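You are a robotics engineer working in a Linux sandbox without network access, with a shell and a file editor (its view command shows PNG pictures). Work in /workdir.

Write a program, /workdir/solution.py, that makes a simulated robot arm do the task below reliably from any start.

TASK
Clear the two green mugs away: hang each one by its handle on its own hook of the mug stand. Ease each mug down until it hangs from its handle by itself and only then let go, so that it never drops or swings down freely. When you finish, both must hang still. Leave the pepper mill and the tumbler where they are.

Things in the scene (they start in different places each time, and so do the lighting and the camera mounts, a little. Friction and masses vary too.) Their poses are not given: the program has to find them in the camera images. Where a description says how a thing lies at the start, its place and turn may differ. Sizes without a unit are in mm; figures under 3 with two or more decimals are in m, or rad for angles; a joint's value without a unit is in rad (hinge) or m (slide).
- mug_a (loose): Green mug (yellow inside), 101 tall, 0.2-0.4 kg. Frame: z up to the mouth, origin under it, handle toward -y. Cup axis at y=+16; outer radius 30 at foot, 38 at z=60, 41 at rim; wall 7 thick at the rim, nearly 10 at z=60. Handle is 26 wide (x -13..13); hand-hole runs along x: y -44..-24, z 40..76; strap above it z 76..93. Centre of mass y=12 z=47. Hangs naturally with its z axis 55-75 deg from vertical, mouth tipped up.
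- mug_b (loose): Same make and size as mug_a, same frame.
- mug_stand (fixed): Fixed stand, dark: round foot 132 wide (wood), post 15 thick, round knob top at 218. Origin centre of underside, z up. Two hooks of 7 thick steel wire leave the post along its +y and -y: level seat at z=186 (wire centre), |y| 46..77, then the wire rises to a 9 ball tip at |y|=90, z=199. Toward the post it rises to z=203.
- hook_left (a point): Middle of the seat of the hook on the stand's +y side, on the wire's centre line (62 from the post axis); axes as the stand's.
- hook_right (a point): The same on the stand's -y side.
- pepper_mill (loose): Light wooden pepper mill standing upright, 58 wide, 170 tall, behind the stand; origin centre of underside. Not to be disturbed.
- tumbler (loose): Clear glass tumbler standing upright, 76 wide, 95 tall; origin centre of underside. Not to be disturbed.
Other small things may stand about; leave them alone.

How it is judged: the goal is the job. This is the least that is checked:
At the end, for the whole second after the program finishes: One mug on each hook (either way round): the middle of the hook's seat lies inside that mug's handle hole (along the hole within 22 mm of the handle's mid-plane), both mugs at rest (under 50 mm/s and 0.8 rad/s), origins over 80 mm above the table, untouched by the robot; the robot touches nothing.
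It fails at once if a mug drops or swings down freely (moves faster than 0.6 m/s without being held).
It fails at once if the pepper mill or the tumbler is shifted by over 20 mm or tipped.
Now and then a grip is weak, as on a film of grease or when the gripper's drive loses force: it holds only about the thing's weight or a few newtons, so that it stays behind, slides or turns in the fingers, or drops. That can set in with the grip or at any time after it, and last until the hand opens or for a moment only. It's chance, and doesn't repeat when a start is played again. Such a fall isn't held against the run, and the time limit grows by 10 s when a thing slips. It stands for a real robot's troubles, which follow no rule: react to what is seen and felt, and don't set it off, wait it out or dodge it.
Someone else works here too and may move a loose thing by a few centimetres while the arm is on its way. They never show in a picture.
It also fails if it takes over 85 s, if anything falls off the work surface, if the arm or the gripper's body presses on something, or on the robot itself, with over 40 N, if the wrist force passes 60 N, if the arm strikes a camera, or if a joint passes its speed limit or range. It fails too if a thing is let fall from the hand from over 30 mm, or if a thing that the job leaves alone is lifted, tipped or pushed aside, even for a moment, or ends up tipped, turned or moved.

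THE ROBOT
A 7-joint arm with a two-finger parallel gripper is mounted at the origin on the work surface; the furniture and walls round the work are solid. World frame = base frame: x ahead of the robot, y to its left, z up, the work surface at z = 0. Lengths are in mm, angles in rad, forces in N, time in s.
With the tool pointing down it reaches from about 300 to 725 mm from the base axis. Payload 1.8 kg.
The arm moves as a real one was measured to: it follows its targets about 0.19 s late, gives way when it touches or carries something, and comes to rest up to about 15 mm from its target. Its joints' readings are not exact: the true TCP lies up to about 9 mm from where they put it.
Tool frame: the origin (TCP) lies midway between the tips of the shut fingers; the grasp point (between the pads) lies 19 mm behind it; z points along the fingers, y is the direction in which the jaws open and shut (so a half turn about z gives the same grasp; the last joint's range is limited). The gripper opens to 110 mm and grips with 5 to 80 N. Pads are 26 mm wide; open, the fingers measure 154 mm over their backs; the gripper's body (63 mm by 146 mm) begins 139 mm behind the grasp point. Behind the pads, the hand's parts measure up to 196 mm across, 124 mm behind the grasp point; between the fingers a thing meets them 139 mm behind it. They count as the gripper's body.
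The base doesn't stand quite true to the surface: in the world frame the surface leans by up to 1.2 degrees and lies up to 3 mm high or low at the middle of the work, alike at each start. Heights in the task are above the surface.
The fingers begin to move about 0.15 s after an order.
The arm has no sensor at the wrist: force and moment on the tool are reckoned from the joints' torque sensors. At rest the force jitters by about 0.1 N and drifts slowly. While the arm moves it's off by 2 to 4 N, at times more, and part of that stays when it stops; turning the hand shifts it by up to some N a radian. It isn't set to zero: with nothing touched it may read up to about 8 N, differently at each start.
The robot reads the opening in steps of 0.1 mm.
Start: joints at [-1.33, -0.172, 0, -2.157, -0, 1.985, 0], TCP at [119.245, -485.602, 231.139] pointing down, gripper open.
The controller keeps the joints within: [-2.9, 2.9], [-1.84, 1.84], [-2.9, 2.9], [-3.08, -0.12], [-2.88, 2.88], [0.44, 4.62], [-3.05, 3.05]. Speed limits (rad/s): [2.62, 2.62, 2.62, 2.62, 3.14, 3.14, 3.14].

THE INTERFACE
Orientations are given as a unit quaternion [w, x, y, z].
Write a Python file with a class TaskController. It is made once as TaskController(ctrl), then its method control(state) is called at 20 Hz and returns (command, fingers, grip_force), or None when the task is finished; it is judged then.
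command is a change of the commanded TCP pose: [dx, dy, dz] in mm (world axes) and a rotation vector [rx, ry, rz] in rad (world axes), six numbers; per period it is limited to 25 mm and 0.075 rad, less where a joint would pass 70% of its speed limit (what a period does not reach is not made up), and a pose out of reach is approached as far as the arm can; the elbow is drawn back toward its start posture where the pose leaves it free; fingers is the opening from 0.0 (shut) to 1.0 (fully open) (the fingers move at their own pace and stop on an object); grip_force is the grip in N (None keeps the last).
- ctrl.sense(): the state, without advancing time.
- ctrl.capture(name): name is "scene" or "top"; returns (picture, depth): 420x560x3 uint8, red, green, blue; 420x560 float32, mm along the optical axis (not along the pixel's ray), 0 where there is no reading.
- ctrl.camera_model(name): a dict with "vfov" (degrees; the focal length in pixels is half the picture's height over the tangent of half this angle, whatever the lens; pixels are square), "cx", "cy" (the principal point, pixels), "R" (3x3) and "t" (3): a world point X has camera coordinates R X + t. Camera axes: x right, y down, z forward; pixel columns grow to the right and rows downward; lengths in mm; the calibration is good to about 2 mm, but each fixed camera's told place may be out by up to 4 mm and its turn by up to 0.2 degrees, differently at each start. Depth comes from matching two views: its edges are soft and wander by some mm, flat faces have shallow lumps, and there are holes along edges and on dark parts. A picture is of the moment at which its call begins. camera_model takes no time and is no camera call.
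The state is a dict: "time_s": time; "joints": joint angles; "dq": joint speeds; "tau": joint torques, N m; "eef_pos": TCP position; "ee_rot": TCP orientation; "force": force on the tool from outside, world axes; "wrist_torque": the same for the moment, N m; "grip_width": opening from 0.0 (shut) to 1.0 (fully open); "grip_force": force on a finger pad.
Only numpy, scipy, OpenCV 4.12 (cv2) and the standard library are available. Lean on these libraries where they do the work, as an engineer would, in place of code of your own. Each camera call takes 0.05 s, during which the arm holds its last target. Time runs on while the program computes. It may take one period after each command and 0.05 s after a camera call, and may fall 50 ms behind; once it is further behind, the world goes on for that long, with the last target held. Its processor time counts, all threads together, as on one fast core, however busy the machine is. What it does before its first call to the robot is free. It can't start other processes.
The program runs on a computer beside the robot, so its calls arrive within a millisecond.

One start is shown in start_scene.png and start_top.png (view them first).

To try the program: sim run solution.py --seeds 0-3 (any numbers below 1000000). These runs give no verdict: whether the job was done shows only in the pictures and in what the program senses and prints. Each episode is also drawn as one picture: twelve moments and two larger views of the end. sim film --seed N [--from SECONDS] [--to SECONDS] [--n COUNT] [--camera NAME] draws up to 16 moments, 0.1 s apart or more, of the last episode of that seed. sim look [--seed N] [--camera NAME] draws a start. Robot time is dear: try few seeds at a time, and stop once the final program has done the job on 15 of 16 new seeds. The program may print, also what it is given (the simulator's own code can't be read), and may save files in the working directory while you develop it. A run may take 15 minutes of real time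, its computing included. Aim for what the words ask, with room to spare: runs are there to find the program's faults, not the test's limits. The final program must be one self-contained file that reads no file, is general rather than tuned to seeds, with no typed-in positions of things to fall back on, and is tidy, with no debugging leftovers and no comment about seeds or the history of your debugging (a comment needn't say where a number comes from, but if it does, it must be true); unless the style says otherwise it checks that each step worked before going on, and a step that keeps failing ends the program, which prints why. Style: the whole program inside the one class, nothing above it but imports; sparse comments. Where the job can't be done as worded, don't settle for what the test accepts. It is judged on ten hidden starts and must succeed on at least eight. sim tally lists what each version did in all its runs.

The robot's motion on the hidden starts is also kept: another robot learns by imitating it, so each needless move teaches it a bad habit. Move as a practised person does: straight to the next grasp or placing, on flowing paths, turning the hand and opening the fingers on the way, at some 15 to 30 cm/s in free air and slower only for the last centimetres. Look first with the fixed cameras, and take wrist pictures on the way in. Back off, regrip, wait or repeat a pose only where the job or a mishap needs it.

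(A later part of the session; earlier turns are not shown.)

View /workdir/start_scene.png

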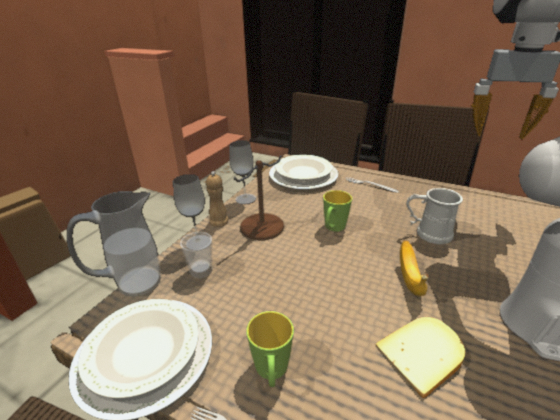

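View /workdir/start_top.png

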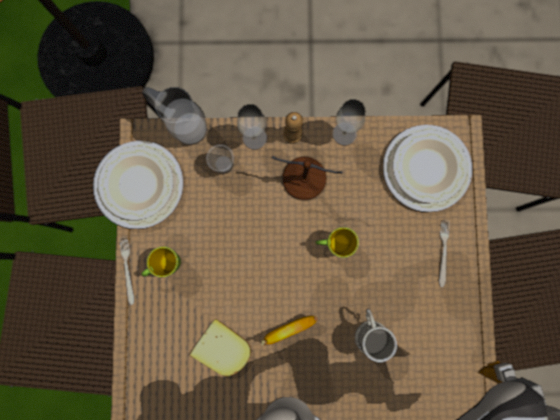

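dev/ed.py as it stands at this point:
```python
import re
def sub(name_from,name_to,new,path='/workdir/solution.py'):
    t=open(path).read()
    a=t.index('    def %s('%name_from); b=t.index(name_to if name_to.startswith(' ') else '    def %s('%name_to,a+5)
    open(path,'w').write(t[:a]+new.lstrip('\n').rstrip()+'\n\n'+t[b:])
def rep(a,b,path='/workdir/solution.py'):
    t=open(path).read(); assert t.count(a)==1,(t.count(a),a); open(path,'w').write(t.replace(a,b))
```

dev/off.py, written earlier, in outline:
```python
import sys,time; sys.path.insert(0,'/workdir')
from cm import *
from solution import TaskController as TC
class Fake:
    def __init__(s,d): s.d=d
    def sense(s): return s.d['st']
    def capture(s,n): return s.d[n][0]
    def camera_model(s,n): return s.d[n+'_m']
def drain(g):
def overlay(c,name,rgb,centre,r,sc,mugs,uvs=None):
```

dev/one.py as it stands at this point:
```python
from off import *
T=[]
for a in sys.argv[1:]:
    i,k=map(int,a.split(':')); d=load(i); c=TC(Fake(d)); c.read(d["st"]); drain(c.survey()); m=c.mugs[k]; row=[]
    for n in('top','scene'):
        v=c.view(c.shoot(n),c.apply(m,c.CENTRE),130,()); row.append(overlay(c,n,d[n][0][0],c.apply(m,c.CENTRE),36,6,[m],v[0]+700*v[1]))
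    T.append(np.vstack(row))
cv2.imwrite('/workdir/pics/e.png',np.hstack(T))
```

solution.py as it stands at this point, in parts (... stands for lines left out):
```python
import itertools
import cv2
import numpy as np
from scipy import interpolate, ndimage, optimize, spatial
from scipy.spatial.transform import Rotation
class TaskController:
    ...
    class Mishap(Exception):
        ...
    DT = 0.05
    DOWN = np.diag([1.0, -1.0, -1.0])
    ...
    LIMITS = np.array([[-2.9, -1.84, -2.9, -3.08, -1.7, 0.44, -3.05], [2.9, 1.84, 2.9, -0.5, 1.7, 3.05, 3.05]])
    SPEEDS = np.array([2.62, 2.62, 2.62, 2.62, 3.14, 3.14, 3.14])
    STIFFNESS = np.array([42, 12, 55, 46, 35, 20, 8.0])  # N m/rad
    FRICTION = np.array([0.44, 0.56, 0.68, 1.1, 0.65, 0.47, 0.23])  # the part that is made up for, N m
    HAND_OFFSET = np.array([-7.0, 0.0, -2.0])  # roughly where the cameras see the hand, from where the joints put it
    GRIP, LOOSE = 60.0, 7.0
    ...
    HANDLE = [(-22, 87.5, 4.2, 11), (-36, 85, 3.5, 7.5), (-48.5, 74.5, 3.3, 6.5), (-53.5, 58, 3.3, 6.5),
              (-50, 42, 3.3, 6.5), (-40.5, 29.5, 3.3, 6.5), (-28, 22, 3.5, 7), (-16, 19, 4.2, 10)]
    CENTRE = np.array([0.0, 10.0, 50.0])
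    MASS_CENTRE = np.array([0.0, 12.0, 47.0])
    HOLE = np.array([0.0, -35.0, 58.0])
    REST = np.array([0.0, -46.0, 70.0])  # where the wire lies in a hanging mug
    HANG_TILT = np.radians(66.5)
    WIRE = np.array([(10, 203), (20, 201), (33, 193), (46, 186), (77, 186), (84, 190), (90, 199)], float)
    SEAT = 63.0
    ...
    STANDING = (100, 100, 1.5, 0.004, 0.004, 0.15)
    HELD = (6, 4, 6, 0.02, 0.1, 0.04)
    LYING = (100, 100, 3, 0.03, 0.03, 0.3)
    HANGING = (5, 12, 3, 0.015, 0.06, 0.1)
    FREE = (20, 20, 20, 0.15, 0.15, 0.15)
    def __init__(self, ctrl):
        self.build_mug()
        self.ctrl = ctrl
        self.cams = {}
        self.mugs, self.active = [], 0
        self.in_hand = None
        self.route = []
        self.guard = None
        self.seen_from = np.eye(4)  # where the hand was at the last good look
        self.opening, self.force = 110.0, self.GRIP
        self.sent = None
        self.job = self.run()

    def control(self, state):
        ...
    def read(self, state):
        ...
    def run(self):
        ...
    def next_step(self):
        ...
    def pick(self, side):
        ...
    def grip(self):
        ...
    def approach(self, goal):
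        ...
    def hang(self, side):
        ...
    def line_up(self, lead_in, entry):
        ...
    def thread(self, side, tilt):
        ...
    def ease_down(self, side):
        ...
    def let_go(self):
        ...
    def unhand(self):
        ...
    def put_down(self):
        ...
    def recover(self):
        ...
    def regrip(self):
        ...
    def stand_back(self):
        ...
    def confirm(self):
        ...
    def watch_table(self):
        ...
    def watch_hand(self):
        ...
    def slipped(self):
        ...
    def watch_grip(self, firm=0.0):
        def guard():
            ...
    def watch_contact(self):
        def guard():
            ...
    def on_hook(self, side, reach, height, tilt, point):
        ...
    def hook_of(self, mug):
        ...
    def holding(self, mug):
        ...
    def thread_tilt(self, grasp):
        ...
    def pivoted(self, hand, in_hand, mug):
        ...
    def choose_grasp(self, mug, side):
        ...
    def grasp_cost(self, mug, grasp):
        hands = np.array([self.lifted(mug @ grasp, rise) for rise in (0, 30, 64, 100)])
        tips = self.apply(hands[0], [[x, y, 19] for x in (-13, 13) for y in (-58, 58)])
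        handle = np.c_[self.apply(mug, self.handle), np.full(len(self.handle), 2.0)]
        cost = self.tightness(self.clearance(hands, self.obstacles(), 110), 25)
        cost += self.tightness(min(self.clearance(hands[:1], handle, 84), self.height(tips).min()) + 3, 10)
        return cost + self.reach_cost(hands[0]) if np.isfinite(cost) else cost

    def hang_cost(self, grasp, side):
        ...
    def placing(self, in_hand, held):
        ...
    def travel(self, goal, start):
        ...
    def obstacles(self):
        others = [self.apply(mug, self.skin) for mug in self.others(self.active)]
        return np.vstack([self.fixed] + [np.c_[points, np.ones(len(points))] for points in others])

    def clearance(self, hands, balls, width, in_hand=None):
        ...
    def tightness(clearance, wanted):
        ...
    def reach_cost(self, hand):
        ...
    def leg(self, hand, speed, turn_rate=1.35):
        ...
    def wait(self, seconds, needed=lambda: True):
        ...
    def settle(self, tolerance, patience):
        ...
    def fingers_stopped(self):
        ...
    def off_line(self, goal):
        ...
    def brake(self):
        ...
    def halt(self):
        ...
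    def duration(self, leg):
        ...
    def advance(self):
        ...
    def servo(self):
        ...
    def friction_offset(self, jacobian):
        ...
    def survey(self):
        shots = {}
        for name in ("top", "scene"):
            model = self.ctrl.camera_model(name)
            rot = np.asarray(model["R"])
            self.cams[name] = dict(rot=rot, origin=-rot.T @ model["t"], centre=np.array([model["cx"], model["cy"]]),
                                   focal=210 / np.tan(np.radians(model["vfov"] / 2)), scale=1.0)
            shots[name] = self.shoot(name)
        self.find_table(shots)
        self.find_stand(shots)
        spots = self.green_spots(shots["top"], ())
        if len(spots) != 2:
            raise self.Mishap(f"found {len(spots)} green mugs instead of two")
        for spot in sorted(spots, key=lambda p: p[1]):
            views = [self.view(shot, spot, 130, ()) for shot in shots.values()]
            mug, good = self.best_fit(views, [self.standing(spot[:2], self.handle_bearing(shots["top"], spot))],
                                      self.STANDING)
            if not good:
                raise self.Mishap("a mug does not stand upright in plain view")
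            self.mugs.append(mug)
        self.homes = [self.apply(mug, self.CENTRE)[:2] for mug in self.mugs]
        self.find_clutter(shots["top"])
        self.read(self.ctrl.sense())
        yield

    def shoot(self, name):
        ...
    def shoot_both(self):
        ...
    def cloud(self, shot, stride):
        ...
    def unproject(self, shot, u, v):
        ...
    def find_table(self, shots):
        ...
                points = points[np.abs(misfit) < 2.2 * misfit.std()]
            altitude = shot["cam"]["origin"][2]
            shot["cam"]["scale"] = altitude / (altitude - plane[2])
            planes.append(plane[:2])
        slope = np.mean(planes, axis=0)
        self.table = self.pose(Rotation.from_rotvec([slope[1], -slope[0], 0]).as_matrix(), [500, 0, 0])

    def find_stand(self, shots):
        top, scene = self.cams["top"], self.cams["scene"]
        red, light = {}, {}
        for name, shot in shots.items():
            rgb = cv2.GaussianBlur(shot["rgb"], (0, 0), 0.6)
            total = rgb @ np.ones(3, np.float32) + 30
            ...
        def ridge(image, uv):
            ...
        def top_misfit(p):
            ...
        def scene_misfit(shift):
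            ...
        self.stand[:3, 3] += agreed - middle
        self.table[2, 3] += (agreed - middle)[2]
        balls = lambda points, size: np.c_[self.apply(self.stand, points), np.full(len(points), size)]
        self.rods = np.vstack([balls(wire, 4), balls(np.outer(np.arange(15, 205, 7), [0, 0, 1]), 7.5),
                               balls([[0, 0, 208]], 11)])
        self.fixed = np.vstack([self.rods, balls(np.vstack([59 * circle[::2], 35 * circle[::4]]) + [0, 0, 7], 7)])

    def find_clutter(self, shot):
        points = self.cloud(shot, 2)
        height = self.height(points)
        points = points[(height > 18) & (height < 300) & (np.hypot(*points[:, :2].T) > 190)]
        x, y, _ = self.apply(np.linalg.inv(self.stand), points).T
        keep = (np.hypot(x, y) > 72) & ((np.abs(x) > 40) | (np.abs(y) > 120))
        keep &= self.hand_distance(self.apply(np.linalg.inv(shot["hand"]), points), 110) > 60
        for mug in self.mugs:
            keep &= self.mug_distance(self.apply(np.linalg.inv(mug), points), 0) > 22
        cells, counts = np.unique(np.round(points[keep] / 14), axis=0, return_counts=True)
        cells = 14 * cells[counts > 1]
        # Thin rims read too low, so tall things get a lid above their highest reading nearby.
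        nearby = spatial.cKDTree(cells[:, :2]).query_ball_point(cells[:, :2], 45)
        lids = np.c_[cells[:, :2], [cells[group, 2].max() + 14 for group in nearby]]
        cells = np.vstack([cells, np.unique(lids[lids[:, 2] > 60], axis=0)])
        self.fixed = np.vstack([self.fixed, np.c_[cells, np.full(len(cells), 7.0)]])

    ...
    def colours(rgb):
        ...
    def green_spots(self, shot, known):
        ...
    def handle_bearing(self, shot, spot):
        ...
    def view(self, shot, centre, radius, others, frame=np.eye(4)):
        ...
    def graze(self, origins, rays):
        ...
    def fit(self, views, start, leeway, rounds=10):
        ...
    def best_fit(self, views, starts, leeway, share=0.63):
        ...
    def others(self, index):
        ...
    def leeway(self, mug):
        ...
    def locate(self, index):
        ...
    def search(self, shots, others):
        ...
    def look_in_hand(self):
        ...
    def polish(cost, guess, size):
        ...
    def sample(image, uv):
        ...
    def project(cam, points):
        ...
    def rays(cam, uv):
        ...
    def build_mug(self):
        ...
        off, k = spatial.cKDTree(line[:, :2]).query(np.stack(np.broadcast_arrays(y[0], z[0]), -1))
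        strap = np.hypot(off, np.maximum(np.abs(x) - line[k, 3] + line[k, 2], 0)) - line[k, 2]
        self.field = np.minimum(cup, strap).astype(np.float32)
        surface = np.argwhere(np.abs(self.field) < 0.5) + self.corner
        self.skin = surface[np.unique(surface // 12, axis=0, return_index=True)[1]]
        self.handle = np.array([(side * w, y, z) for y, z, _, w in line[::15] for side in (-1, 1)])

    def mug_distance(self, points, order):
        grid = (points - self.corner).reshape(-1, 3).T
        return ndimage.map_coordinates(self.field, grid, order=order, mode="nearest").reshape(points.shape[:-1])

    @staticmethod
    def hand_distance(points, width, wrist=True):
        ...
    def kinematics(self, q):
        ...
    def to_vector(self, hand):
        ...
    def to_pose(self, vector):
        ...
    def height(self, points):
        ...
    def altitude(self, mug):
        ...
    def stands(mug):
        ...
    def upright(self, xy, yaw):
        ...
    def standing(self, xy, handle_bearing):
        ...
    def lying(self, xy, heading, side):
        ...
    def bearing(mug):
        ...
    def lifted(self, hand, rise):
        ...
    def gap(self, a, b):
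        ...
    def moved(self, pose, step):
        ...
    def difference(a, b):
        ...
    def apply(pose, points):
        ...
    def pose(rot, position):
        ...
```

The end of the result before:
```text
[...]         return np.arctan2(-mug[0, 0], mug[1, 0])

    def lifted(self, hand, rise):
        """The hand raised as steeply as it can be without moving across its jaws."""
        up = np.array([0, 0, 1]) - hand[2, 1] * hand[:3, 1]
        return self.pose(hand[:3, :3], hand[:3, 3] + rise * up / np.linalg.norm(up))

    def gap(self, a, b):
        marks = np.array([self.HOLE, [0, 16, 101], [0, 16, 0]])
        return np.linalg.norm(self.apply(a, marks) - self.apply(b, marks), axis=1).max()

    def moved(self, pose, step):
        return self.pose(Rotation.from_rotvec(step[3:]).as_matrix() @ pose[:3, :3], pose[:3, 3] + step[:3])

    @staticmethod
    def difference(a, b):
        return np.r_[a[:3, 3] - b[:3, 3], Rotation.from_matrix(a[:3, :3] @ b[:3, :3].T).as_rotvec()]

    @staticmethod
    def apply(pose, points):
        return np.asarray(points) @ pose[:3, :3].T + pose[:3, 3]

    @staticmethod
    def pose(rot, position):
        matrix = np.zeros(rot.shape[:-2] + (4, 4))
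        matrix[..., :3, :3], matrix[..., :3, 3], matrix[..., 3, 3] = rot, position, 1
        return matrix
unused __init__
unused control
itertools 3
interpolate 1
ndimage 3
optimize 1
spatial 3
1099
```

```bash
cd /workdir/dev && python3 off2.py | cut -c1-32 > /tmp/before.txt; cat > e21.py <<'E'
from ed import *
sub('find_stand','find_clutter','''
    def find_stand(self, shot):
        cam, red = shot["cam"], self.contrasts(shot)[0]

        # The foot is a red-brown disc at table height, within the arm's reach.
        r = np.hypot(*np.mgrid[-32:33, -32:33]) / (66 * cam["focal"] / cam["origin"][2])
        disc, ring = r < 0.95, (r > 1.05) & (r < 1.3)
        match = cv2.filter2D(np.clip(red, 0.05, 0.18), -1, disc / disc.sum() - ring / ring.sum())
        rays = self.rays(cam, np.argwhere(np.ones_like(match))[:, ::-1])
        places = cam["origin"] + rays * (12 - self.height(cam["origin"])) / (rays @ self.table[:3, 2:3])
        usable = (np.hypot(*places[:, :2].T) < 850) & (shot["depth"].ravel() < cam["origin"][2] + 120)
        match = match.ravel() * usable
        if match.max() < 0.04:
            raise self.Mishap("cannot find the stand")

        place = lambda x, y, tip_arc: self.upright([x, y], tip_arc / 90)
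        wires = lambda stand: self.ridge(red, self.project(cam, self.apply(stand, self.wire)))

        def misfit(p):
            stand = place(*p)
            edge = self.apply(stand, np.array([63 * self.circle, 69 * self.circle]) + [0, 0, 10])
            inner, outer = self.sample(red, self.project(cam, edge))
            return -wires(stand) - (inner - outer).mean()

        guess = min(([*places[match.argmax(), :2], arc] for arc in np.arange(-140, 141, 3.0)), key=misfit)
        self.stand = place(*self.polish(misfit, guess, 2.0))
        if wires(self.stand) < 0.012:
            raise self.Mishap("cannot make out the hooks")

    def stand_shift(self, shot):
        """How many pixels from their expected place the scene camera sees the post, the knob and the wires."""
        cam, (red, light) = shot["cam"], self.contrasts(shot)
        pixel = np.linalg.norm(self.stand[:3, 3] + [0, 0, 170] - cam["origin"]) / cam["focal"]
        post, knob, hooks = (self.project(cam, self.apply(self.stand, points))
                             for points in (np.outer(np.linspace(90, 190, 12), [0, 0, 1]), [0, 0, 208], self.wire))
        cap = self.circle[28:45:2, :2]
        rim = np.vstack([post + [7.5 / pixel, 0], post - [7.5 / pixel, 0], knob + cap * 10 / pixel])
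        outward = np.vstack([np.tile([1, 0], (12, 1)), np.tile([-1, 0], (12, 1)), cap])

        def misfit(shift):
            inner, outer = self.sample(light, np.array([rim - outward, rim + outward]) + shift)
            return -(outer - inner).mean() - self.ridge(light, hooks + shift) - self.ridge(red, hooks + shift)

        return self.polish(misfit, min(itertools.product(np.arange(-6.0, 7), repeat=2), key=misfit), 0.7)

    def align_cameras(self, shift):
        """Shares the two cameras' disagreement out, so that both put the hooks in the same place."""
        middle = self.apply(self.stand, [0, 0, 195])
        sights = [(self.cams["top"], 0, 3.5), (self.cams["scene"], shift, 2.8)]
        normal = np.diag([0, 0, 1 / 2.5 ** 2])
        target = normal @ middle
        across = []
        for cam, offset, sigma in sights:
            ray = self.rays(cam, self.project(cam, middle[None]) + offset)[0]
            across.append(np.eye(3) - np.outer(ray, ray) / (ray @ ray))
            normal, target = normal + across[-1] / sigma ** 2, target + across[-1] @ cam["origin"] / sigma ** 2
        agreed = np.linalg.solve(normal, target)
        for (cam, _, _), projector in zip(sights, across):
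            cam["origin"] = cam["origin"] + projector @ (agreed - cam["origin"])
        self.stand[:3, 3] += agreed - middle
        self.table[2, 3] += (agreed - middle)[2]

    @staticmethod
    def contrasts(shot):
        rgb = cv2.GaussianBlur(shot["rgb"], (0, 0), 0.6)
        total = rgb @ np.ones(3, np.float32) + 30
        return (rgb[..., 0] - rgb[..., 1]) / total, np.sqrt(total) / 100

    def ridge(self, image, uv):
        """How much darker the image is along the two wires than beside them."""
        tangent = np.vstack([np.gradient(half, axis=0) for half in np.split(uv, 2)])
        across = 3 * tangent[:, ::-1] * [1, -1] / np.linalg.norm(tangent, axis=1, keepdims=True)
        left, middle, right = self.sample(image, np.array([uv - across, uv, uv + across]))
        return np.clip(np.minimum(left, right) - middle, 0, 0.08).mean()
''')
rep('''        self.find_stand(shots)
''','''        self.find_stand(shots["top"])
        self.align_cameras(self.stand_shift(shots["scene"]))
        self.rods, foot = (np.c_[self.apply(self.stand, balls[:, :3]), balls[:, 3]] for balls in self.stand_balls)
''')
rep('''        self.find_clutter(shots["top"])
''','''        self.fixed = np.vstack([self.rods, foot, self.find_clutter(shots["top"])])
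''')
rep('''        self.fixed = np.vstack([self.fixed, np.c_[cells, np.full(len(cells), 7.0)]])
''','''        return self.balls(cells, 7)
''')
rep('''        return np.vstack([self.fixed] + [np.c_[points, np.ones(len(points))] for points in others])
''','''        return np.vstack([self.fixed] + [self.balls(points, 1) for points in others])
''')
rep("handle = np.c_[self.apply(mug, self.handle), np.full(len(self.handle), 2.0)]","handle = self.balls(self.apply(mug, self.handle), 2)")
rep('''    def mug_distance(self, points, order):''','''    def build_stand(self):
        along, angle = np.linspace(14, 89, 26), np.linspace(0, 2 * np.pi, 48, endpoint=False)
        self.wire = np.vstack([np.c_[0 * along, side * along, np.interp(along, *self.WIRE.T)] for side in (-1, 1)])
        self.circle = np.c_[np.cos(angle), np.sin(angle), 0 * angle]
        post = np.outer(np.arange(15, 205, 7), [0, 0, 1])
        rods = np.vstack([self.balls(self.wire, 4), self.balls(post, 7.5), [0, 0, 208, 11]])
        foot = self.balls(np.vstack([59 * self.circle[::2], 35 * self.circle[::4]]) + [0, 0, 7], 7)
        self.stand_balls = rods, foot

    @staticmethod
    def balls(centres, radius):
        return np.c_[centres, np.full(len(centres), radius)]

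    def mug_distance(self, points, order):''')
rep('''        self.build_mug()
''','''        self.build_mug()
        self.build_stand()
''')
E
python3 e21.py; python3 - <<'E'
from off import *
import v20
for i in [*range(28),*range(100,104)]:
    o=[]
    for K in (TC,v20.TaskController):
        d=load(i); c=K(Fake(d)); c.read(d["st"]); drain(c.survey()); o.append(c)
    a,b=o; print('%.2g'%max(np.abs(a.stand-b.stand).max(),np.abs(a.fixed-b.fixed).max(),np.abs(np.array(a.mugs)-b.mugs).max()),end=' ')
E
awk 'length>120{print FNR}' ../solution.py; cd ..; sim run solution.py --seeds 200-203
```

```text
0 0 0 0 0 0 0 0 0 0 0 0 0 0 0 0 0 0 0 0 0 0 0 0 0 0 0 0 0 0 0 0 seed 200: ran (24.32 s, 0.12 s of it while the program computed)
  peaks (forces smoothed over 0.04 s; joint_speed as a share of its limit): {'wrist_N': 4.86, 'joint_speed': 0.4}
  printed:
    Both mugs hang.
seed 201: ran (24.17 s, 0.12 s of it while the program computed)
  peaks (forces smoothed over 0.04 s; joint_speed as a share of its limit): {'wrist_N': 3.4, 'joint_speed': 0.33}
  printed:
    Both mugs hang.
seed 202: ran (26.6 s, 0.15 s of it while the program computed)
  peaks (forces smoothed over 0.04 s; joint_speed as a share of its limit): {'wrist_N': 4.41, 'joint_speed': 0.32}
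  printed:
    Both mugs hang.
seed 203: ran (26.08 s, 0.13 s of it while the program computed)
  peaks (forces smoothed over 0.04 s; joint_speed as a share of its limit): {'wrist_N': 4.57, 'joint_speed': 0.34}; upsets: ['mug_a was moved 23 mm at 13.9 s']
  printed:
    Both mugs hang.
seed 200 drawn, picture: /workdir/pics/film_65_200.png
seed 201 drawn, picture: /workdir/pics/film_65_201.png
seed 202 drawn, picture: /workdir/pics/film_65_202.png
seed 203 drawn, picture: /workdir/pics/film_65_203.png
4 run
```

```bash
cd /workdir && cat > dev/ends.py <<'E'
import sys,glob,cv2,numpy as np,os
T=[]
for s in sys.argv[1:]:
    im=cv2.imread(max(glob.glob('/workdir/pics/film_*_%s.png'%s),key=os.path.getmtime))
    a=cv2.resize(im[790:1010,150:450],None,fx=1.3,fy=1.3); b=cv2.resize(im[810:1030,770:1070],None,fx=1.3,fy=1.3)
    t=np.vstack([a,b]); cv2.putText(t,s,(5,25),0,.8,(0,255,255),2); T.append(t)
cv2.imwrite('/workdir/pics/e.png',np.hstack(T))
E
python3 dev/ends.py 200 201 202 203
```

View /workdir/pics/e.png

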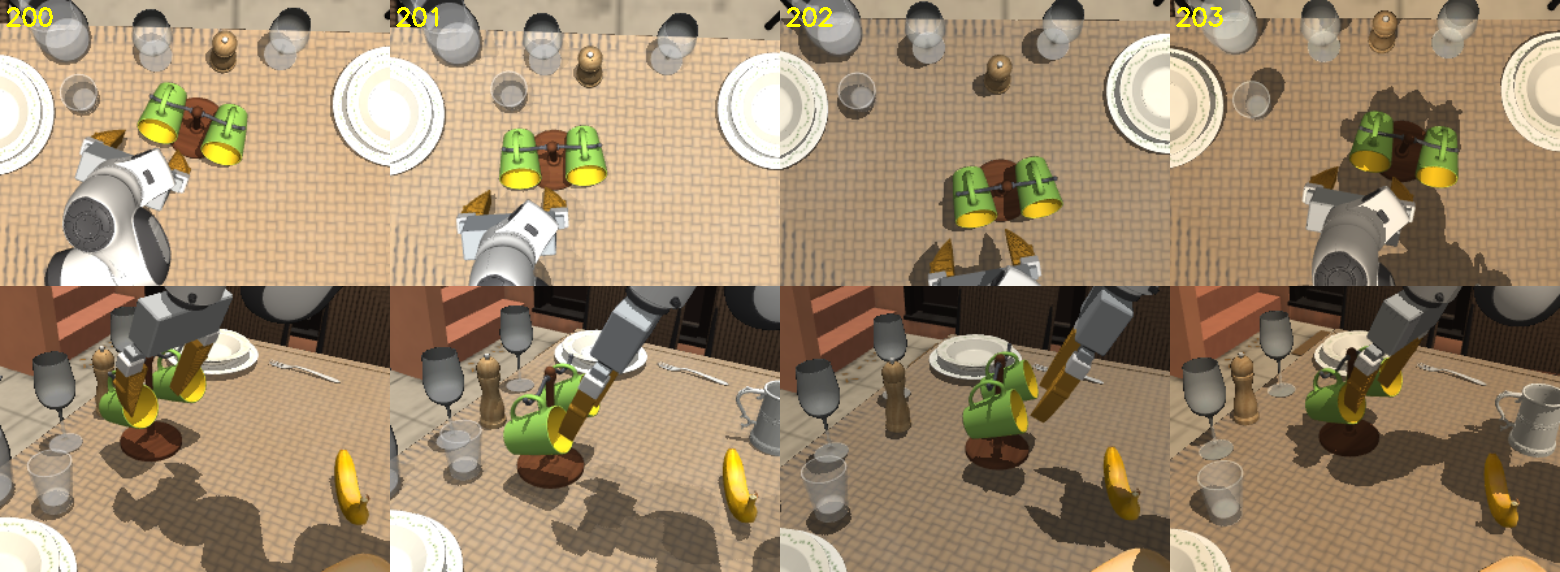

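```bash
cd /workdir && sim run solution.py --seeds 204-207; python3 dev/ends.py 204 205 206 207
```

View /workdir/pics/e.png

```text
seed 204: ran (23.69 s, 0.14 s of it while the program computed)
  peaks (forces smoothed over 0.04 s; joint_speed as a share of its limit): {'wrist_N': 4.46, 'joint_speed': 0.31}
  printed:
    Both mugs hang.
seed 205: ran (25.94 s, 0.14 s of it while the program computed)
  peaks (forces smoothed over 0.04 s; joint_speed as a share of its limit): {'wrist_N': 4.22, 'joint_speed': 0.33}; upsets: ['mug_a was moved 21 mm at 12.5 s']
  printed:
    14.9 s: the grip went weak
    Both mugs hang.
seed 206: ran (28.8 s, 0.15 s of it while the program computed)
  peaks (forces smoothed over 0.04 s; joint_speed as a share of its limit): {'wrist_N': 4.36, 'joint_speed': 0.38}; upsets: ['mug_a was moved 22 mm at 3.1 s']
  printed:
    17.1 s: the grip went weak
    Both mugs hang.
seed 207: ran (25.75 s, 0.15 s of it while the program computed)
  peaks (forces smoothed over 0.04 s; joint_speed as a share of its limit): {'wrist_N': 3.95, 'joint_speed': 0.37}; upsets: ['mug_a was moved 16 mm at 1.5 s']
  printed:
    4.4 s: the grip went weak
    Both mugs hang.
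seed 204 drawn, picture: /workdir/pics/film_69_204.png
seed 205 drawn, picture: /workdir/pics/film_69_205.png
seed 206 drawn, picture: /workdir/pics/film_69_206.png
seed 207 drawn, picture: /workdir/pics/film_69_207.png
4 run
```

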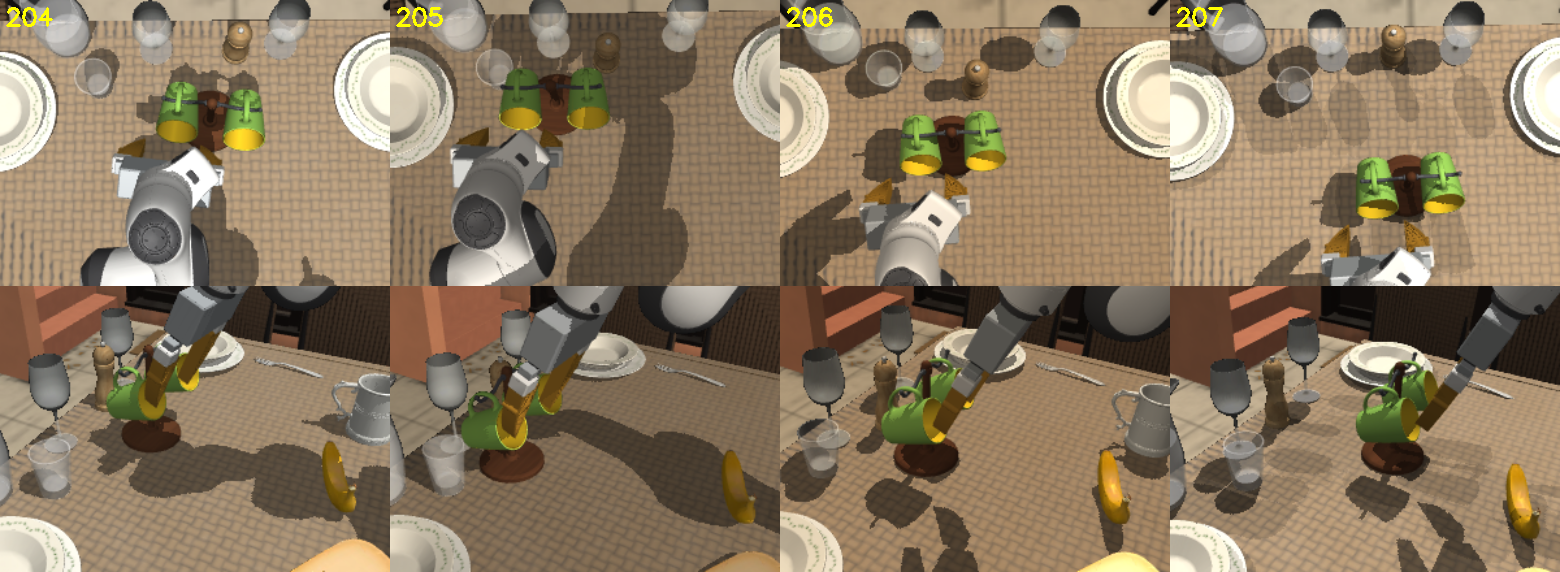

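```bash
cd /workdir && sim film --seed 205 --from 16.5 --to 22.5 --n 12; sim run solution.py --seeds 208-211; python3 dev/ends.py 208 209 210 211; sim tally | tail -3
```

View /workdir/pics/e.png

View /workdir/pics/part_7_205.png

```text
picture: /workdir/pics/part_7_205.png
seed 208: ran (26.8 s, 0.2 s of it while the program computed)
  peaks (forces smoothed over 0.04 s; joint_speed as a share of its limit): {'wrist_N': 5.05, 'joint_speed': 0.33}
  printed:
    Both mugs hang.
seed 209: ran (26.2 s, 0.15 s of it while the program computed)
  peaks (forces smoothed over 0.04 s; joint_speed as a share of its limit): {'wrist_N': 4.12, 'joint_speed': 0.43}
  printed:
    Both mugs hang.
seed 210: ran (50.98 s, 0.78 s of it while the program computed)
  peaks (forces smoothed over 0.04 s; joint_speed as a share of its limit): {'wrist_N': 5.53, 'joint_speed': 0.67}; upsets: ['mug_a was moved 23 mm at 2.7 s']
  printed:
    21.5 s: the mug does not settle on the hook
    Both mugs hang.
seed 211: ran (25.89 s, 0.14 s of it while the program computed)
  peaks (forces smoothed over 0.04 s; joint_speed as a share of its limit): {'wrist_N': 4.19, 'joint_speed': 0.3}; upsets: ['mug_a was moved 22 mm at 11.9 s']
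  printed:
    14.8 s: the grip went weak
    Both mugs hang.
seed 208 drawn, picture: /workdir/pics/film_73_208.png
seed 209 drawn, picture: /workdir/pics/film_73_209.png
seed 210 drawn, picture: /workdir/pics/film_73_210.png
seed 211 drawn, picture: /workdir/pics/film_73_211.png
4 run
version 19, dev/logged.py: 4 runs, on seeds 10-11,16-17; peak wrist force 5 N, highest fall 0 mm, largest shift of a thing to be left alone 2 mm
version 20, dev/logged.py: 2 runs, on seeds 13,24; peak wrist force 5 N, highest fall 0 mm, largest shift of a thing to be left alone 2 mm
version 21, solution.py as it stands: 12 runs, on seeds 200-211; peak wrist force 6 N, highest fall 2 mm, largest shift of a thing to be left alone 2 mm
```

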